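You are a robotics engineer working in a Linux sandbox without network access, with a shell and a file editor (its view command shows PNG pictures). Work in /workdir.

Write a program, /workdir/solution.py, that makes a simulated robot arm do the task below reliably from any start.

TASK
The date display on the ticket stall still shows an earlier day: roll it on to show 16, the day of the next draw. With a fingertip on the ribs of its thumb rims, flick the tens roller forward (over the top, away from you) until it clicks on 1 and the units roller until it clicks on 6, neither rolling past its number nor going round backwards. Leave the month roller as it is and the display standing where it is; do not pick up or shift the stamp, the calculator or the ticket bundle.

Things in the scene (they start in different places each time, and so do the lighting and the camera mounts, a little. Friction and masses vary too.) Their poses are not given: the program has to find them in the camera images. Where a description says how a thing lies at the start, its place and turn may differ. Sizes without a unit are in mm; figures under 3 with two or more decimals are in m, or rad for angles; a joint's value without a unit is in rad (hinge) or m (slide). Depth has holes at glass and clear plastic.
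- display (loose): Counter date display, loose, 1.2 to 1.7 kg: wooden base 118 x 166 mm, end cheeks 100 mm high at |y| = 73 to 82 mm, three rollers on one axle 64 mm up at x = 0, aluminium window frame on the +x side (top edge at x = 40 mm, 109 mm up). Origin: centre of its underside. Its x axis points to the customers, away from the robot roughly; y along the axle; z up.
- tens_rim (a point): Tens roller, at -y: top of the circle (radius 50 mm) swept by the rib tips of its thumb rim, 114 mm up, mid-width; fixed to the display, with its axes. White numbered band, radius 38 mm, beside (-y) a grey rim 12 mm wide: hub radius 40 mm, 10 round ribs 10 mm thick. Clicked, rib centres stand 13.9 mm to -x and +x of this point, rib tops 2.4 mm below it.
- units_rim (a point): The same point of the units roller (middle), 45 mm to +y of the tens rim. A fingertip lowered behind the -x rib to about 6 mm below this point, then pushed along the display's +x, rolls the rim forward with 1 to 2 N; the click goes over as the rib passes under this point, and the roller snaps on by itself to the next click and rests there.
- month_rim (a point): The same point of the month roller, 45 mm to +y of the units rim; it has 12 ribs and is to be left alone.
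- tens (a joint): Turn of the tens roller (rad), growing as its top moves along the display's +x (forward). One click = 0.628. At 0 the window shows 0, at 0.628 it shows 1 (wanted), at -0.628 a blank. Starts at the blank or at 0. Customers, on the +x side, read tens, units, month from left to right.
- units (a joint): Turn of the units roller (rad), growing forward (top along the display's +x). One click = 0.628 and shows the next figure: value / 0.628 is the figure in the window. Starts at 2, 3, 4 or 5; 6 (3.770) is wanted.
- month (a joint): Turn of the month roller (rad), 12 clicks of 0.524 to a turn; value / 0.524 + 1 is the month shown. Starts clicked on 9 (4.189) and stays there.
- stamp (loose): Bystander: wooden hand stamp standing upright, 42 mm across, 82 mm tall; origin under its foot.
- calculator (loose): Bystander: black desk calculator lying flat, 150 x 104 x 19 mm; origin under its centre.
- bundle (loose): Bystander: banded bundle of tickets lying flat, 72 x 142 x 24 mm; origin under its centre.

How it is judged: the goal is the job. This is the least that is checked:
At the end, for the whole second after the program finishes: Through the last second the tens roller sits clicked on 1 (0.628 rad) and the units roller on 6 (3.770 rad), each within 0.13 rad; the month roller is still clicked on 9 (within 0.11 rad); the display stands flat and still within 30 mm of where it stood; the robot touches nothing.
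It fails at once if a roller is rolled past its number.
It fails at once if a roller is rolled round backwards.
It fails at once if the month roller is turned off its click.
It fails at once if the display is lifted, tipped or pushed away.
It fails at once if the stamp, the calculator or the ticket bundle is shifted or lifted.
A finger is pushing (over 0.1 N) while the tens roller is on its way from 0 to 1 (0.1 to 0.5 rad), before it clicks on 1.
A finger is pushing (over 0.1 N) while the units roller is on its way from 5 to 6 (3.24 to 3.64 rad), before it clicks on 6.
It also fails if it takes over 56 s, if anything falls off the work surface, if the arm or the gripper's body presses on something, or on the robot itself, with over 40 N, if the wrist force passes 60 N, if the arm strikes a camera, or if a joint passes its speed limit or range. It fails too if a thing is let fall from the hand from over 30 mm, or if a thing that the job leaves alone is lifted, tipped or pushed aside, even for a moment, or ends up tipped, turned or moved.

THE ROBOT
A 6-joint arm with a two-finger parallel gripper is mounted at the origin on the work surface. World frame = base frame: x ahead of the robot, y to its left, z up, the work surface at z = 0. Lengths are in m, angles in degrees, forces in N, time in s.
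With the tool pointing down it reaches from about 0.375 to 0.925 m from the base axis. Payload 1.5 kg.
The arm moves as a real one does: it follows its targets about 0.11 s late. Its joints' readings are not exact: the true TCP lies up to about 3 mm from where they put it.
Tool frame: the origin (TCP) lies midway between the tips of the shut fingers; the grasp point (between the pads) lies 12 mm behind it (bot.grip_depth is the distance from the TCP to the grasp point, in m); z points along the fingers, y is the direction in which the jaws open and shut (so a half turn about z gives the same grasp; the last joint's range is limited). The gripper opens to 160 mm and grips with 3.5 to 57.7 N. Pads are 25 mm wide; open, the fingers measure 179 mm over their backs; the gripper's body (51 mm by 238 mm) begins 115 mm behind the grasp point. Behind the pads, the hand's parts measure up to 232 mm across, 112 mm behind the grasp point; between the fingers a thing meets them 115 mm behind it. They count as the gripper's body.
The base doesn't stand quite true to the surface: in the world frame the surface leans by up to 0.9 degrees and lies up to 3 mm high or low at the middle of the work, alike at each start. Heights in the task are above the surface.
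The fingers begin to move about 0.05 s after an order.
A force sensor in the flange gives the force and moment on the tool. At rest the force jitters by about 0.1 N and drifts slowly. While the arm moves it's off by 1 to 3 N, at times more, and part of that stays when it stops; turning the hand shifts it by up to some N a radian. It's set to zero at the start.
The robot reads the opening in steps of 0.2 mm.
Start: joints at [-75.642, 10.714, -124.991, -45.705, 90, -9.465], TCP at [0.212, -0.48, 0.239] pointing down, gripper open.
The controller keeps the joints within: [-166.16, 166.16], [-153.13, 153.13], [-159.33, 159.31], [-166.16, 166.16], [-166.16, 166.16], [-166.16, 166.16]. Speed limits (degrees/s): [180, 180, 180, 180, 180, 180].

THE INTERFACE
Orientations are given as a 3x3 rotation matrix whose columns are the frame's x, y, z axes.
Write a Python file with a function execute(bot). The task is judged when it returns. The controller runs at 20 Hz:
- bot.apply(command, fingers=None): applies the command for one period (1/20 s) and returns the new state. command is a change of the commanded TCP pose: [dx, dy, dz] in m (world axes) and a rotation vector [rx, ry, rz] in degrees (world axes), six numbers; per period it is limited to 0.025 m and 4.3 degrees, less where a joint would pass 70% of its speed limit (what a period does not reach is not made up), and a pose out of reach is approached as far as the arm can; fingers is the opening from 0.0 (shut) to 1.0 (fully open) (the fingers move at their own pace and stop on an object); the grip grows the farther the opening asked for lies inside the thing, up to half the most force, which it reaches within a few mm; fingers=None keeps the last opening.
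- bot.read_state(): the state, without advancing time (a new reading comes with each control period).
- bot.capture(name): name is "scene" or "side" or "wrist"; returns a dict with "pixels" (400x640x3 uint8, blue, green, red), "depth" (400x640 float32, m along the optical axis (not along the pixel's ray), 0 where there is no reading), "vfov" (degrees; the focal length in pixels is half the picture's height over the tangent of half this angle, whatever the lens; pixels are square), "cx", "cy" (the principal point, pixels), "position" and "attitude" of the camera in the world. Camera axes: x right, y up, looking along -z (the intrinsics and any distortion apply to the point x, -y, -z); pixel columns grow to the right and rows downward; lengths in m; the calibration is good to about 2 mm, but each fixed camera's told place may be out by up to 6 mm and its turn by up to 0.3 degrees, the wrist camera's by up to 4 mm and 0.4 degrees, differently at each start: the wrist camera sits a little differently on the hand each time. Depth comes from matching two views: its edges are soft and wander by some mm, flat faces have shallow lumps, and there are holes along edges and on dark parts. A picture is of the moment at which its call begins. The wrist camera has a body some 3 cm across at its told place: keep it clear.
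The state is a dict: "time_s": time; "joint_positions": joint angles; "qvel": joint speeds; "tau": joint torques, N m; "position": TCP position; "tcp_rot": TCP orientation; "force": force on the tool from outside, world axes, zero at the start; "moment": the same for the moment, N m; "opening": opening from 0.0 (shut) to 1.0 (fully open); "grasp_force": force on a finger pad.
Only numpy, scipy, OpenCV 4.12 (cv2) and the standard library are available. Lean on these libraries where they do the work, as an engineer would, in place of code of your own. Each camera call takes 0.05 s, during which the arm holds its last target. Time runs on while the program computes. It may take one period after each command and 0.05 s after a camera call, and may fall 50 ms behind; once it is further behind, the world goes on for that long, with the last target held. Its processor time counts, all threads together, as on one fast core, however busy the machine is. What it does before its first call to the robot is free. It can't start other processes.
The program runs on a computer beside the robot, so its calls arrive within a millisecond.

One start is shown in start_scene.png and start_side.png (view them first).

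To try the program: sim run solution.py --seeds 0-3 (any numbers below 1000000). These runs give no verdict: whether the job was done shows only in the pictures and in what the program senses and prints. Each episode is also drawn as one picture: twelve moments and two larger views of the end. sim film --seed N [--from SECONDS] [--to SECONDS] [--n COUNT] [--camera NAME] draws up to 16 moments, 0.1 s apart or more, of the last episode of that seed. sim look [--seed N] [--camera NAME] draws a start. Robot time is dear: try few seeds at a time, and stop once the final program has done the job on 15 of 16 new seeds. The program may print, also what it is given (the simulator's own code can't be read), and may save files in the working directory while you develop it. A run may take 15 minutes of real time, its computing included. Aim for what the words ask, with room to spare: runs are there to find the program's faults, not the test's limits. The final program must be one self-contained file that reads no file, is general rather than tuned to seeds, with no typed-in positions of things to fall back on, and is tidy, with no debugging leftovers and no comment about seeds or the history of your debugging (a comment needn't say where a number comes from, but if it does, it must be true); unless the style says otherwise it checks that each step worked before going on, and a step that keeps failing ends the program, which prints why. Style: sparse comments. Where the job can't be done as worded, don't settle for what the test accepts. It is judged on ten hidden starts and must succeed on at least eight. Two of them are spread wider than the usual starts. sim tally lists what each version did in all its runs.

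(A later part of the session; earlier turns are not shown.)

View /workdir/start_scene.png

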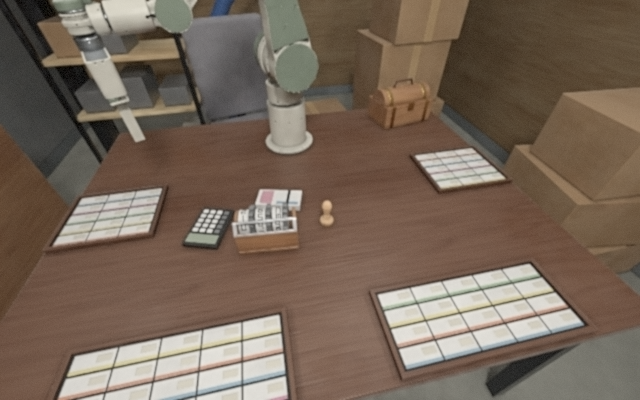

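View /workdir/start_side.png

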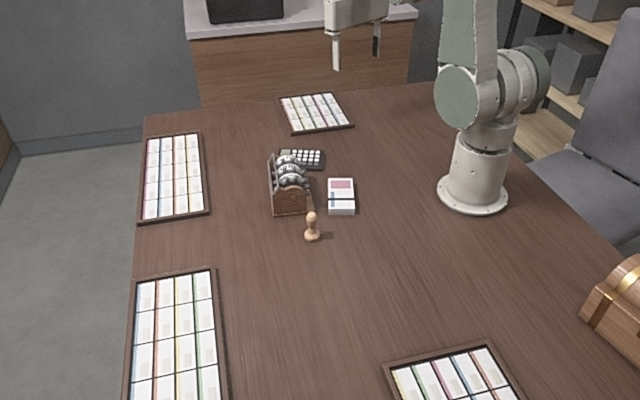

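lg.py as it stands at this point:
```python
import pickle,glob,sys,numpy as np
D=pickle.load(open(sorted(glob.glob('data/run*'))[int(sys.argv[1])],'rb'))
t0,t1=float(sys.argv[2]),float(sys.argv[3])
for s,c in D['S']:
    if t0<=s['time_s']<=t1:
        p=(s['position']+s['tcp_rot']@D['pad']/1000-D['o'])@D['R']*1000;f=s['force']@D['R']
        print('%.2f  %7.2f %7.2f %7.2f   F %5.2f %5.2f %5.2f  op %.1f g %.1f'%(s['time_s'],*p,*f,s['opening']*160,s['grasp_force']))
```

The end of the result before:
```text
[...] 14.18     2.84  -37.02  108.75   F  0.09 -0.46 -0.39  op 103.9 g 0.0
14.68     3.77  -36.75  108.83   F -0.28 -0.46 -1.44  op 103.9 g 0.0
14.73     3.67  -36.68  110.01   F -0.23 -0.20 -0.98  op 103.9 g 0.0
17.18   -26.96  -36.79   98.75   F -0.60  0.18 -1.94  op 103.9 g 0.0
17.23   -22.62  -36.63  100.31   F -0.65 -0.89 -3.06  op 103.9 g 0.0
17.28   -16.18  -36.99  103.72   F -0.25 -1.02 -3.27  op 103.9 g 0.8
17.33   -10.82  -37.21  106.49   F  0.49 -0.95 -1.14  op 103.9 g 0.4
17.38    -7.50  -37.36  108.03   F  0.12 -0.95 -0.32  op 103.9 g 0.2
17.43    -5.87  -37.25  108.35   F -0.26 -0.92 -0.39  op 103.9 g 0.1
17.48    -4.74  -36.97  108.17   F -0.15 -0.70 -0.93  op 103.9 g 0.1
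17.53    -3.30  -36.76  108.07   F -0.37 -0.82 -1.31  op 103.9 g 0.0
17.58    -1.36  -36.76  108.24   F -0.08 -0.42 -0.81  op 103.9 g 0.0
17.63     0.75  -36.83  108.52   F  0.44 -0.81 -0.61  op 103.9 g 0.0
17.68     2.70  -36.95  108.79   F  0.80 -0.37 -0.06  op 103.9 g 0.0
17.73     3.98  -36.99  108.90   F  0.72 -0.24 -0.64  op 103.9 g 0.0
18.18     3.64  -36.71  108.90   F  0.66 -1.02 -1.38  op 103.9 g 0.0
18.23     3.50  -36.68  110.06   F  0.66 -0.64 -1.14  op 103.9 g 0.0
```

```bash
cd /workdir; cat solution.py; awk 'length>120' solution.py; for i in -2 -1; do python3 lg.py $i 12 40 | awk '$4<109 && $2>-15 && $2<-5 && $3>-50'; echo; done
```

View /workdir/pics/film_13_6.png

```text
"""Roll the date display on to 16, one click at a time, with one finger of the open gripper."""
from dataclasses import dataclass

import cv2
import numpy as np
from scipy import ndimage
from scipy.optimize import least_squares
from scipy.spatial.transform import Rotation

MM = 0.001
PERIOD = 0.05
LAST_FLICK_TIME = 48.0
TRIES = 3

# The display in its own frame, in mm. Angles about the axle are in degrees from the top towards +x.
AXLE_Z = 64.0
CHEEK_TOP = 100.0
BAND_RADIUS = 38.0
HUB_RADIUS = 40.0
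RIB_CIRCLE = 45.0
RIB_RADIUS = 5.0
BAND_BESIDE_RIM = 21.6
RIM_Y = {"tens": -36.6, "units": 8.4, "month": 53.4}
RIBS = {"tens": 10, "units": 10, "month": 12}
WINDOW_ANGLE = 60.0
CLICK = 36.0
ON_CLICK = 0.15
FIGURES = {"tens": "0123", "units": "0123456789"}
LOWEST_START = {"tens": -1, "units": 2}
WANTED = {"tens": 1, "units": 6}
SEGMENTS = dict(zip("0123456789", "abcdef i abdeg abcdg bcfg acdfg acdefg abc abcdefg abcdfg".split()))

# Places of the pushing pad's lower edge in the display's frame, in mm.
HOVER_Z = 122.0
TOUCH_X = 3.0
TOUCH_Y = -89.0
# The stroke, one place per period. It meets the rib briskly, so that the click lets go before the display can
# slide, and it climbs faster than the rib does, as on a level stroke the pad's friction locks the roller.
STROKE_X = np.array([-30, -28.5, -25, -19.5, -14, -10.5, -8.3, -6.3, -4.3, -2.3, -0.3, 1.7, 3.4, 4.5, 5])
STROKE_Z = np.maximum(109.5 - 0.0115 * (STROKE_X - 4.5) ** 2, 99.5)

# The jaws open along the display's x; the finger at tool +y pushes with its pad.
HAND_IN_DISPLAY = np.array([[0.0, -1.0, 0.0], [-1.0, 0.0, 0.0], [0.0, 0.0, -1.0]])
OPENING = 0.65
FULL_OPENING = 160.0
PAD_WIDTH = 25.0
TOUCH_FORCE = 1.5
JAM_FORCE = 8.0
MOST_DISPLAY_SHIFT = 20.0

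STRIP_STEP = 0.5
STRIP_MM = np.radians(STRIP_STEP) * BAND_RADIUS
STRIP_ANGLES = np.arange(-58.0, 50.0, STRIP_STEP)


class Failure(Exception):
    pass


@dataclass
class Frame:
    """A frame whose own coordinates are in mm."""
    origin: np.ndarray
    axes: np.ndarray

    def to_world(self, points):
        return np.asarray(points) * MM @ self.axes.T + self.origin

    def to_local(self, points):
        return (points - self.origin) @ self.axes / MM


def focal_length(shot):
    return shot["depth"].shape[0] / 2 / np.tan(np.radians(shot["vfov"]) / 2)


def point_cloud(shot):
    rows, cols = np.nonzero(shot["depth"] > 0)
    depth, focal = shot["depth"][rows, cols], focal_length(shot)
    points = np.c_[(cols - shot["cx"]) / focal * depth, (shot["cy"] - rows) / focal * depth, -depth]
    return points @ np.asarray(shot["attitude"]).T + shot["position"]


def surface_frame(points):
    near = points[np.abs(points[:, 2]) < 0.03][::7]
    if len(near) < 500:
        raise Failure("the work surface is not in view")
    design = np.c_[near[:, :2], np.ones(len(near))]
    keep = np.ones(len(near), bool)
    for tolerance in (0.012, 0.006, 0.004, 0.003, 0.003):
        plane = np.linalg.lstsq(design[keep], near[keep, 2], rcond=None)[0]
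        keep = np.abs(design @ plane - near[:, 2]) < tolerance
    tilt = Rotation.from_rotvec([plane[1], -plane[0], 0.0])
    return Frame(np.array([0.0, 0.0, plane[2]]), tilt.as_matrix())


def placed(surface, x, y, z, yaw):
    return Frame(surface.to_world([x, y, z]), surface.axes @ Rotation.from_euler("z", yaw).as_matrix())


def outline_pose(points):
    """x, y, yaw of the cluster that looks most like the display's top; points are in the surface's frame."""
    high = points[(points[:, 2] > 88) & (points[:, 2] < 170)]
    if len(high) == 0:
        return None
    cells = ((high[:, :2] - high[:, :2].min(0)) / 12).astype(int)
    grid = np.zeros(cells.max(0) + 1, bool)
    grid[tuple(cells.T)] = True
    labels = ndimage.label(grid, np.ones((3, 3)))[0][tuple(cells.T)]
    best, least = None, 60.0
    for label in np.flatnonzero(np.bincount(labels) > 60):
        cluster = high[labels == label]
        flat = cluster[:, :2]
        across = np.linalg.eigh(np.cov(flat.T))[1][:, 0]
        across *= np.sign(across @ flat.mean(0))
        turn = np.array([across, [-across[1], across[0]]])
        low, top = np.percentile(flat @ turn.T, [1, 99], axis=0)
        misfit = np.abs(top - low - [80, 160]).sum() + 2 * abs(np.percentile(cluster[:, 2], 98) - 111)
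        if misfit < least:
            centre = ((low + top) / 2 - [5, 0]) @ turn
            best, least = (*centre, np.arctan2(across[1], across[0])), misfit
    return best


def find_display(shot):
    points = point_cloud(shot)
    reach = np.hypot(points[:, 0], points[:, 1])
    points = points[(reach > 0.2) & (reach < 1.0)]
    surface = surface_frame(points)
    pose = outline_pose(surface.to_local(points))
    return None if pose is None else placed(surface, pose[0], pose[1], 0.0, pose[2])


def distance_to_display(points):
    """Signed distance to the rollers, cheeks and top edge of the window frame."""
    x, y, z = points.T
    radius, angle = np.hypot(x, z - AXLE_Z), np.arctan2(x, z - AXLE_Z)

    def extruded(profile, offset, half_width):
        side = np.abs(offset) - half_width
        return np.hypot(np.maximum(profile, 0), np.maximum(side, 0)) + np.minimum(np.maximum(profile, side), 0)

    parts = [extruded(radius - (CHEEK_TOP - AXLE_Z), np.abs(y) - 77.5, 4.5),
             extruded(np.hypot(x - 39, z - 106) - 2.5, y, 82)]
    for name, rim_y in RIM_Y.items():
        pitch = 2 * np.pi / RIBS[name]
        off_rib = angle % pitch - pitch / 2
        rib = np.hypot(np.maximum(radius * np.cos(off_rib) - RIB_CIRCLE, 0), radius * np.sin(off_rib)) - RIB_RADIUS
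        parts.append(extruded(np.minimum(radius - HUB_RADIUS, rib), y - rim_y, 6))
        parts.append(extruded(radius - BAND_RADIUS, y - rim_y + BAND_BESIDE_RIM, 13))
    return np.min(parts, axis=0)


def fit_display(shot, guess):
    """The display's frame fitted to a wrist picture, or None if the shape doesn't match."""
    points = point_cloud(shot)
    surface = surface_frame(points)
    start = placed(surface, *surface.to_local(guess.origin)[:2], 0.0, np.arctan2(guess.axes[1, 0], guess.axes[0, 0]))
    local = start.to_local(points)
    local = local[(np.abs(local[:, :2]) < [70, 105]).all(1) & (np.abs(local[:, 2] - 103) < 15)]
    if len(local) < 2000:
        return None
    local = local[::len(local) // 2000]

    def residuals(pose, sample):
        return distance_to_display((sample - pose[:3]) @ Rotation.from_euler("z", pose[3], True).as_matrix())

    rough = min((least_squares(residuals, [0.0, y, 0.0, 0.0], args=(local[::4],), loss="cauchy", f_scale=2,
                               max_nfev=20) for y in (1.0, -8.0, 8.0)), key=lambda fit: fit.cost)
    fit = least_squares(residuals, rough.x, args=(local,), loss="cauchy", max_nfev=20)
    if np.mean(np.abs(fit.fun) < 1.5) < 0.72:
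        return None
    return placed(start, *fit.x[:3], np.radians(fit.x[3]))


def find_pad(shot, state):
    """Middle of the pushing pad's lower edge in the tool frame (mm) as the wrist camera sees it, or None."""
    half_gap = state["opening"] * FULL_OPENING / 2
    x, y, z = Frame(state["position"], state["tcp_rot"]).to_local(point_cloud(shot)).T
    fingers = (np.abs(z + 30) < 18) & (np.abs(x) < 20) & (np.abs(np.abs(y) - half_gap - 4) < 12)
    if fingers.sum() < 400:
        return None
    side = np.percentile(x[fingers], 85)
    offset = y - np.sign(y) * half_gap
    faces = fingers & (np.abs(side - x - 9) < 6) & (np.abs(offset) < 7)
    if faces.sum() < 100:
        return None
    return np.array([side - PAD_WIDTH / 2, half_gap + np.median(offset[faces]), 0.0])


def band_template(name):
    """The unrolled band at turn 0, two turns long, starting at -360 degrees."""
    h, w = 8.1, 5.1
    strokes = {"a": (-h, -w, -h, w), "b": (-h, w, 0, w), "c": (0, w, h, w), "d": (h, -w, h, w),
               "e": (0, -w, h, -w), "f": (-h, -w, 0, -w), "g": (0, -w, 0, w), "i": (-h, 0, h, 0)}
    band = np.zeros((67, int(360 / STRIP_STEP)), np.float32)
    for figure in FIGURES[name]:
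        centre = np.array([(WINDOW_ANGLE - CLICK * int(figure)) % 360 / STRIP_STEP, 33])
        for segment in SEGMENTS[figure]:
            ends = (np.reshape(strokes[segment], (2, 2)) + [[-1.2], [1.2]]) / STRIP_MM + centre
            (left, top), (right, bottom) = np.rint(ends).astype(int)
            band[top:bottom + 1, np.arange(left, right + 1) % band.shape[1]] = 1
    return cv2.GaussianBlur(np.tile(band, 2), (0, 0), 1.5)


def read_roller(shot, display, name):
    """The roller's turn in clicks, from the figures on top of its band, or None if they are unclear."""
    angle, side = np.meshgrid(np.radians(STRIP_ANGLES), np.arange(-26, 27) * STRIP_MM)
    band = np.stack([BAND_RADIUS * np.sin(angle), RIM_Y[name] - BAND_BESIDE_RIM + side,
                     AXLE_Z + BAND_RADIUS * np.cos(angle)], axis=-1)
    seen = (display.to_world(band) - shot["position"]) @ shot["attitude"]
    scale = focal_length(shot) / -seen[..., 2]
    pixels = np.stack([shot["cx"] + seen[..., 0] * scale, shot["cy"] - seen[..., 1] * scale], axis=-1)
    grey = cv2.cvtColor(shot["pixels"], cv2.COLOR_BGR2GRAY).astype(np.float32)
    strip = cv2.remap(grey, pixels.astype(np.float32), None, cv2.INTER_LINEAR)
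    paper = cv2.morphologyEx(strip, cv2.MORPH_CLOSE, np.ones((15, 15), np.uint8))
    ink = 1 - (strip + 1) / (paper + 1)
    scores = cv2.matchTemplate(band_template(name), ink, cv2.TM_CCOEFF_NORMED).max(0)[:int(360 / STRIP_STEP)]
    turns = ((STRIP_ANGLES[0] - np.arange(len(scores)) * STRIP_STEP) / CLICK + 2) % 10 - 2
    best = scores.argmax()
    rival = scores[np.abs(turns - turns[best]) > 0.5].max()
    return turns[best] if scores[best] > 0.6 and scores[best] > rival + 0.05 else None


class Arm:
    """Keeps track of the commanded TCP pose."""

    def __init__(self, bot):
        self.bot = bot
        self.state = bot.read_state()
        self.take_up_reading()

    def take_up_reading(self):
        self.position = np.array(self.state["position"])
        self.rotation = Rotation.from_matrix(self.state["tcp_rot"])

    def step(self, position, rotation):
        turn = (rotation * self.rotation.inv()).as_rotvec(degrees=True)
        self.state = self.bot.apply([*(position - self.position), *turn], OPENING)
        self.position, self.rotation = position, rotation

    def hold(self, seconds):
        """Stands still; returns the mean force."""
        forces = []
        for _ in range(round(seconds / PERIOD)):
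            self.step(self.position, self.rotation)
            forces.append(self.state["force"])
        return np.mean(forces, axis=0)

    def track(self, poses, force_limit=np.inf):
        """Takes one pose per period; returns False if the force changes by more than the limit."""
        force = np.array(self.state["force"])
        for position, rotation in poses:
            self.step(position, rotation)
            if np.linalg.norm(self.state["force"] - force) > force_limit:
                return False
        return True

    def follow(self, path, axes, seconds, force_limit=np.inf):
        start = self.rotation
        turn = (Rotation.from_matrix(axes) * start.inv()).as_rotvec()
        steps = int(np.ceil(max(seconds, np.linalg.norm(turn) / 0.7) / PERIOD))
        shares = (1 - np.cos(np.linspace(0, np.pi, steps + 1)[1:])) / 2
        return self.track(((path(share), Rotation.from_rotvec(turn * share) * start) for share in shares), force_limit)

    def move(self, goal, axes, seconds, force_limit=np.inf):
        start = self.position
        return self.follow(lambda share: start + share * (goal - start), axes, seconds, force_limit)

    def swing(self, goal, axes):
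        """Travels round the base to the goal and settles there."""
        start, end = (np.array([np.hypot(x, y), np.arctan2(y, x), z]) for x, y, z in (self.position, goal))

        def path(share):
            reach, bearing, z = start + share * (end - start)
            return np.array([reach * np.cos(bearing), reach * np.sin(bearing), z])

        length = np.linalg.norm((end - start) * [1, max(start[0], end[0]), 1])
        self.follow(path, axes, 0.8 + length / 0.3)
        self.hold(0.4)
        self.take_up_reading()
        if np.linalg.norm(self.position - goal) > 0.025:
            raise Failure("the arm can't reach the display")


class Job:
    def __init__(self, bot):
        self.bot = bot
        self.arm = Arm(bot)
        self.display = None
        self.first_seen = None
        self.pad = None

    @property
    def hand_axes(self):
        return self.display.axes @ HAND_IN_DISPLAY

    def tcp_for(self, place):
        return self.display.to_world(place) - self.hand_axes @ self.pad * MM

    def pad_place(self):
        state = self.arm.state
        return self.display.to_local(state["position"] + state["tcp_rot"] @ self.pad * MM)

    def pad_to(self, place, seconds, force_limit=np.inf):
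        return self.arm.move(self.tcp_for(place), self.hand_axes, seconds, force_limit)

    def hover(self, x, y):
        """Brings the pad over a place and checks that it got there."""
        place = np.array([x, y, HOVER_Z])
        for _ in range(TRIES + 1):
            distance = np.linalg.norm(self.pad_place() - place)
            if distance < 1.5:
                return
            self.arm.take_up_reading()
            self.pad_to(place, 0.4 + distance / 150)
            self.arm.hold(0.3)
        raise Failure("the arm can't bring the finger into place")

    def locate(self):
        for camera in ("scene", "side") * TRIES:
            self.display = find_display(self.bot.capture(camera))
            if self.display is not None:
                break
        else:
            raise Failure("the fixed cameras do not show the display")
        self.arm.swing(self.display.to_world([0, 0, 230]), self.hand_axes)
        for _ in range(TRIES):
            outline = find_display(self.bot.capture("wrist"))
            if outline is not None:
                self.display = outline
                break
        self.arm.move(self.display.to_world([5, -10, 155]), self.hand_axes, 1.2)
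        self.arm.hold(0.4)
        for shot in self.views():
            self.pad = find_pad(shot, self.arm.state)
            if self.pad is not None:
                return
        raise Failure("the wrist camera does not show the display and the fingers clearly")

    def views(self):
        """Yields wrist pictures to which the display has been fitted, each from a slightly different place."""
        for shift in ([0, 0, 0], [-20, 10, 20], [35, -20, 0]):
            if any(shift):
                self.arm.move(self.arm.position + self.display.axes @ shift * MM, self.hand_axes, 0.6)
                self.arm.hold(0.3)
            shot = self.bot.capture("wrist")
            fitted = fit_display(shot, self.display)
            if fitted is None:
                continue
            self.display, self.first_seen = fitted, self.first_seen or fitted
            if self.display_shift() > MOST_DISPLAY_SHIFT:
                raise Failure("the display is sliding away")
            yield shot

    def display_shift(self):
        return np.linalg.norm(self.first_seen.to_local(self.display.origin))

    def touch_cheek(self):
        """Finds the fingertip's true height by a light touch on top of the -y cheek."""
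        self.hover(TOUCH_X, TOUCH_Y)
        self.pad_to([TOUCH_X, TOUCH_Y, CHEEK_TOP + 8], 0.6)
        self.arm.hold(0.3)
        up, rest = self.display.axes[:, 2], self.arm.hold(0.2)
        for z in np.arange(CHEEK_TOP + 8, CHEEK_TOP - 8, -0.2):
            self.arm.step(self.tcp_for([TOUCH_X, TOUCH_Y, z]), self.arm.rotation)
            felt = (self.arm.state["force"] - rest) @ up > TOUCH_FORCE
            if felt and (self.arm.hold(0.15) - rest) @ up > 2 * TOUCH_FORCE:
                self.pad[2] += self.pad_place()[2] - CHEEK_TOP
                self.pad_to([TOUCH_X, TOUCH_Y, HOVER_Z], 0.5)
                self.arm.hold(0.3)
                return
        raise Failure("the fingertip did not meet the cheek")

    def read(self, *names):
        """The turns of the named rollers in clicks; the blank counts as -1."""
        for shot in self.views():
            turns = [read_roller(shot, self.display, name) for name in names]
            if None not in turns:
                return turns
        raise Failure(f"the figures of {' and '.join(names)} can't be read")

    def flick(self, name, past_click):
        """Rolls on to the next click. A roller that rests between clicks is met later in the stroke."""
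        y = RIM_Y[name]
        xs = STROKE_X
        if past_click > ON_CLICK:
            behind_rib = RIB_CIRCLE * np.sin(np.radians(CLICK * (past_click - 0.5))) - RIB_RADIUS - 4
            xs = np.r_[behind_rib, xs[xs > behind_rib + 1]]
        places = [(x, y, np.interp(x, STROKE_X, STROKE_Z)) for x in xs]
        self.hover(xs[0], y)
        free = self.pad_to(places[0], 0.8, JAM_FORCE)
        if free:
            self.arm.hold(0.2)
            free = self.arm.track([(self.tcp_for(place), self.arm.rotation) for place in places[1:]], JAM_FORCE)
        if free:
            self.arm.hold(0.3)
        else:
            print(f"The finger met too much force on the {name} rim.")
        self.pad_to([self.pad_place()[0], y, HOVER_Z], 0.5)
        self.pad_to([STROKE_X[0], y, HOVER_Z], 0.6)
        self.arm.hold(0.25)

    def roll(self, name):
        self.hover(STROKE_X[0], RIM_Y[name])
        turns = self.read(name)
        if not LOWEST_START[name] - 0.7 < turns[0] < WANTED[name] + ON_CLICK:
            raise Failure(f"the {name} roller reads {turns[0]:.1f}, which is not a possible start")
        misses = 0
        while turns[-1] < WANTED[name] - ON_CLICK:
            figure = int(np.floor(turns[-1] + ON_CLICK))
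            if misses == TRIES:
                raise Failure(f"the {name} roller will not click on from {figure}")
            if self.arm.state["time_s"] > LAST_FLICK_TIME:
                raise Failure(f"time has run out with the {name} roller on {figure}")
            self.flick(name, turns[-1] - figure)
            turns += self.read(name)
            if not -ON_CLICK < turns[-1] - figure < 1 + ON_CLICK:
                raise Failure(f"the {name} roller went from {turns[-2]:.1f} to {turns[-1]:.1f}")
            misses = 0 if turns[-1] - figure > 1 - ON_CLICK else misses + 1
        print(f"{name}: " + " -> ".join(f"{turn:.2f}" for turn in turns))

    def withdraw(self):
        self.arm.move(self.arm.position + [0, 0, 0.04], self.arm.rotation.as_matrix(), 0.7)
        self.arm.hold(0.3)

    def run(self):
        try:
            self.locate()
            self.touch_cheek()
            for name in WANTED:
                self.roll(name)
        finally:
            self.withdraw()
        tens, units = self.read("tens", "units")
        if max(abs(tens - WANTED["tens"]), abs(units - WANTED["units"])) > ON_CLICK:
            raise Failure(f"the rollers end up on {tens:.1f} and {units:.1f}")
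        print(f"Done: the display shows {tens:.0f}{units:.0f}, {self.display_shift():.1f} mm from where it stood.")


def execute(bot):
    try:
        Job(bot).run()
    except Failure as reason:
        print(f"Stopped: {reason}.")
14.00   -10.33  -36.50  106.05   F  1.97  1.08 -0.45  op 103.9 g 0.2
14.05    -6.69  -36.22  107.77   F  2.43  0.48 -0.41  op 103.9 g 0.2
17.48   -10.30  -36.56  106.16   F  2.14 -0.25 -0.67  op 103.9 g 0.4
17.53    -6.69  -36.28  107.88   F  2.22  0.66  0.30  op 103.9 g 0.2
17.58    -5.01  -36.40  108.37   F  1.72  0.71  0.01  op 103.9 g 0.1
22.39    -9.70    8.26  108.32   F  2.21  0.71  0.10  op 103.9 g 0.0
22.44    -9.68    8.24  107.63   F  2.03  0.48  0.20  op 103.9 g 0.0
22.49    -9.70    8.25  107.21   F  1.75  0.56  0.09  op 103.9 g 0.0
22.54    -9.67    8.26  107.08   F  1.79  0.46 -0.05  op 103.9 g 0.0
22.59    -9.57    8.35  107.17   F  1.54  0.34  0.09  op 103.9 g 0.0
22.64    -9.45    8.39  107.26   F  1.62  0.53  0.10  op 103.9 g 0.0
22.69    -9.49    8.35  107.21   F  1.64  0.62 -0.10  op 103.9 g 0.0
22.74    -9.53    8.32  107.17   F  1.51  0.61 -0.18  op 103.9 g 0.0
22.79    -9.22    8.42  107.29   F  1.05  0.87 -0.29  op 103.9 g 0.0
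22.84    -7.64    8.55  107.78   F  1.16  0.55 -0.62  op 103.9 g 0.0
22.89    -5.07    8.71  108.57   F  1.05  1.17 -0.75  op 103.9 g 0.0
26.23   -10.45    8.28  106.35   F  1.81  0.56 -0.42  op 103.9 g 0.3
26.27    -6.81    8.64  108.12   F  1.66  1.11  0.23  op 103.9 g 0.1
29.72   -10.25    8.50  106.49   F  1.42 -0.23 -0.84  op 103.9 g 0.3
29.77    -6.67    8.84  108.23   F  1.52  0.53 -0.63  op 103.9 g 0.1

13.89   -11.70  -37.48  105.81   F  1.91 -1.34 -1.22  op 103.9 g 0.9
13.94    -8.38  -37.58  107.28   F  1.93 -1.27 -0.51  op 103.9 g 0.1
13.99    -6.35  -37.48  107.95   F  1.65 -0.85 -0.20  op 103.9 g 0.1
17.38   -11.34  -36.96  105.96   F  1.55 -0.32 -0.58  op 103.9 g 0.3
17.43    -8.01  -37.11  107.44   F  1.93 -0.69 -0.16  op 103.9 g 0.2
17.48    -6.23  -37.04  107.97   F  2.01 -0.93 -0.76  op 103.9 g 0.1
22.08   -11.61    8.26  105.79   F  1.95 -0.50 -0.49  op 103.9 g 0.3
22.13    -8.33    8.16  107.24   F  2.25 -1.39  0.25  op 103.9 g 0.2
22.18    -6.60    8.24  107.73   F  2.01 -0.96  0.17  op 103.9 g 0.1
22.23    -5.36    8.32  107.87   F  1.11 -1.16 -0.41  op 103.9 g 0.1
25.57   -11.61    7.55  105.79   F  3.10 -1.36 -0.48  op 103.9 g 0.3
25.62    -8.34    7.51  107.24   F  2.00 -1.64 -0.13  op 103.9 g 0.2
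25.67    -6.65    7.66  107.70   F  2.08 -1.25 -0.25  op 103.9 g 0.1
25.72    -5.42    7.85  107.85   F  1.63 -1.38 -0.89  op 103.9 g 0.1
29.04   -11.67    8.09  105.75   F  1.19 -1.14 -1.28  op 103.9 g 0.2
29.09    -8.33    8.03  107.23   F  1.97 -0.93 -0.46  op 103.9 g 0.1
29.14    -6.58    8.11  107.73   F  1.91 -1.42 -0.60  op 103.9 g 0.1
29.19    -5.30    8.22  107.90   F  1.91 -1.19 -0.93  op 103.9 g 0.0
32.55   -11.65    8.06  105.76   F  2.06 -1.49 -0.28  op 103.9 g 0.3
32.60    -8.33    7.98  107.23   F  1.76 -1.18  0.24  op 103.9 g 0.2
32.65    -6.60    8.05  107.72   F  1.95 -0.40 -0.31  op 103.9 g 0.1
32.70    -5.35    8.18  107.88   F  1.81 -1.09 -1.08  op 103.9 g 0.1
```

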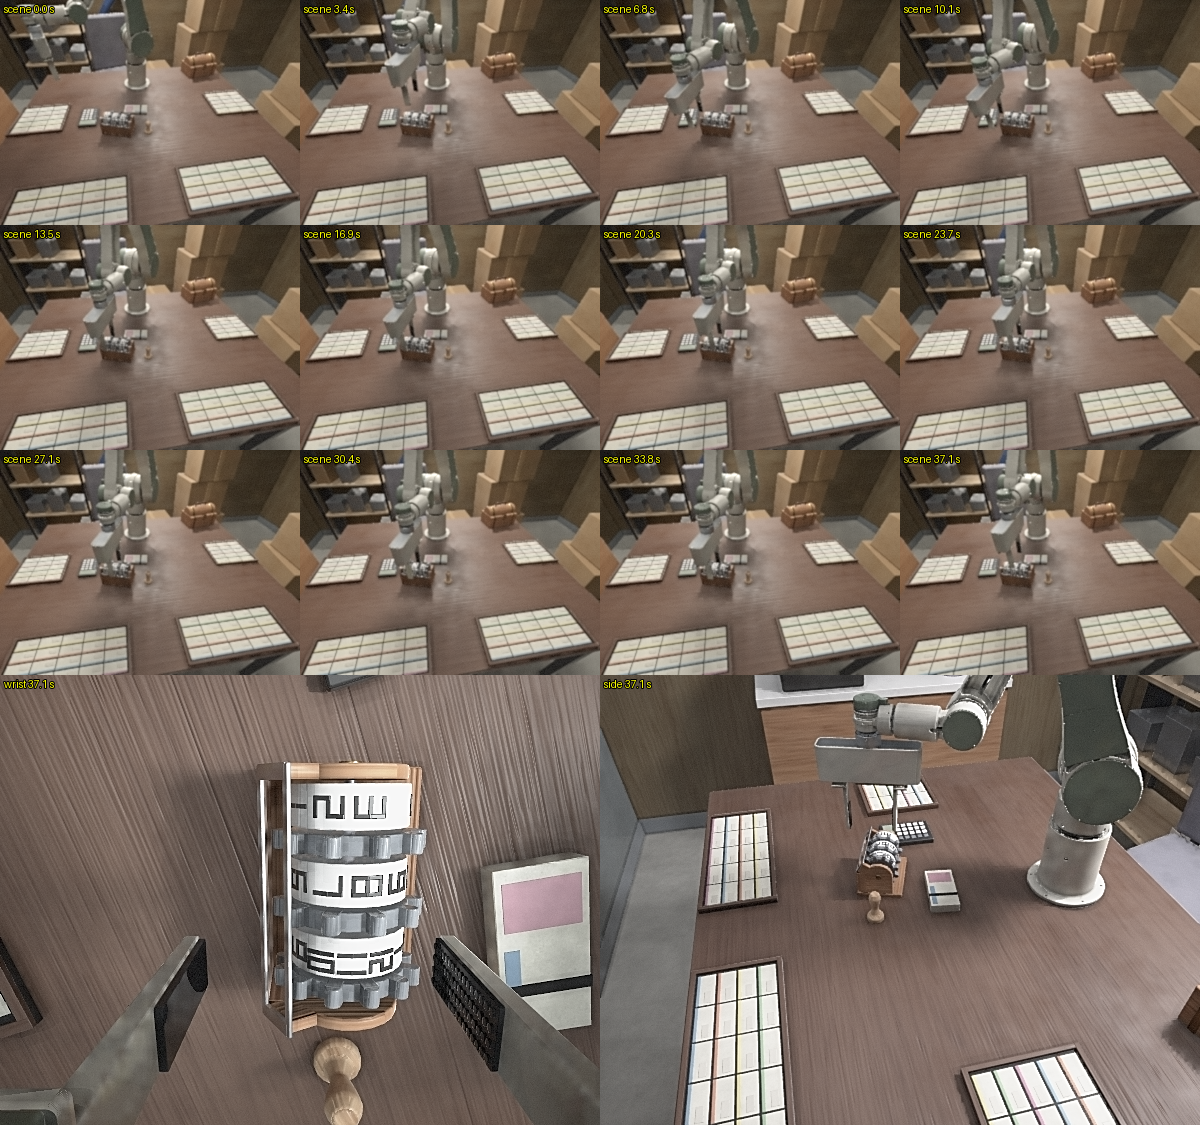

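```bash
cd /workdir; sim run solution.py --seeds 100-107 | grep -v "drawn\|printed"
```

```text
seed 100: ran (30.45 s, 0.7 s of it while the program computed)
  peaks (forces smoothed over 0.04 s; joint_speed as a share of its limit): {'wrist_N': 7.09, 'joint_speed': 0.38}
    tens: -0.01 -> 0.99
    units: 3.50 -> 4.00 -> 5.00 -> 5.99
    Done: the display shows 16, 0.3 mm from where it stood.
seed 101: ran (33.11 s, 0.96 s of it while the program computed)
  peaks (forces smoothed over 0.04 s; joint_speed as a share of its limit): {'wrist_N': 5.62, 'joint_speed': 0.31}
    tens: -1.01 -> -0.01 -> 1.00
    units: 3.00 -> 4.00 -> 5.00 -> 6.00
    Done: the display shows 16, 0.7 mm from where it stood.
seed 102: ran (32.22 s, 0.52 s of it while the program computed)
  peaks (forces smoothed over 0.04 s; joint_speed as a share of its limit): {'wrist_N': 6.33, 'joint_speed': 0.33}
    tens: -0.01 -> 0.99
    units: 1.99 -> 2.99 -> 3.99 -> 4.99 -> 5.97
    Done: the display shows 16, 0.3 mm from where it stood.
seed 103: ran (36.08 s, 0.78 s of it while the program computed)
  peaks (forces smoothed over 0.04 s; joint_speed as a share of its limit): {'wrist_N': 7.56, 'joint_speed': 0.28}
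    tens: -1.01 -> -0.03 -> 0.99
    units: 1.99 -> 3.00 -> 4.00 -> 5.00 -> 5.99
    Done: the display shows 16, 0.2 mm from where it stood.
seed 104: ran (33.3 s, 0.2 s of it while the program computed)
  peaks (forces smoothed over 0.04 s; joint_speed as a share of its limit): {'wrist_N': 6.21, 'joint_speed': 0.36}
    tens: -1.01 -> -0.01 -> 0.99
    units: 2.99 -> 3.99 -> 4.99 -> 5.99
    Done: the display shows 16, 0.2 mm from where it stood.
seed 105: ran (39.41 s, 0.96 s of it while the program computed)
  peaks (forces smoothed over 0.04 s; joint_speed as a share of its limit): {'wrist_N': 6.4, 'joint_speed': 0.24}
    tens: -0.97 -> 0.01 -> 1.03
    Stopped: the units roller will not click on from 4.
seed 106: ran (29.65 s, 0.25 s of it while the program computed)
  peaks (forces smoothed over 0.04 s; joint_speed as a share of its limit): {'wrist_N': 5.67, 'joint_speed': 0.28}
    tens: -0.01 -> 0.99
    units: 2.99 -> 3.99 -> 4.99 -> 5.99
    Done: the display shows 16, 0.2 mm from where it stood.
seed 107: ran (35.87 s, 0.32 s of it while the program computed)
  peaks (forces smoothed over 0.04 s; joint_speed as a share of its limit): {'wrist_N': 6.49, 'joint_speed': 0.24}
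    tens: -1.01 -> -0.01 -> 1.00
    units: 1.99 -> 2.99 -> 3.99 -> 4.99 -> 5.99
    Done: the display shows 16, 0.2 mm from where it stood.
8 run
```

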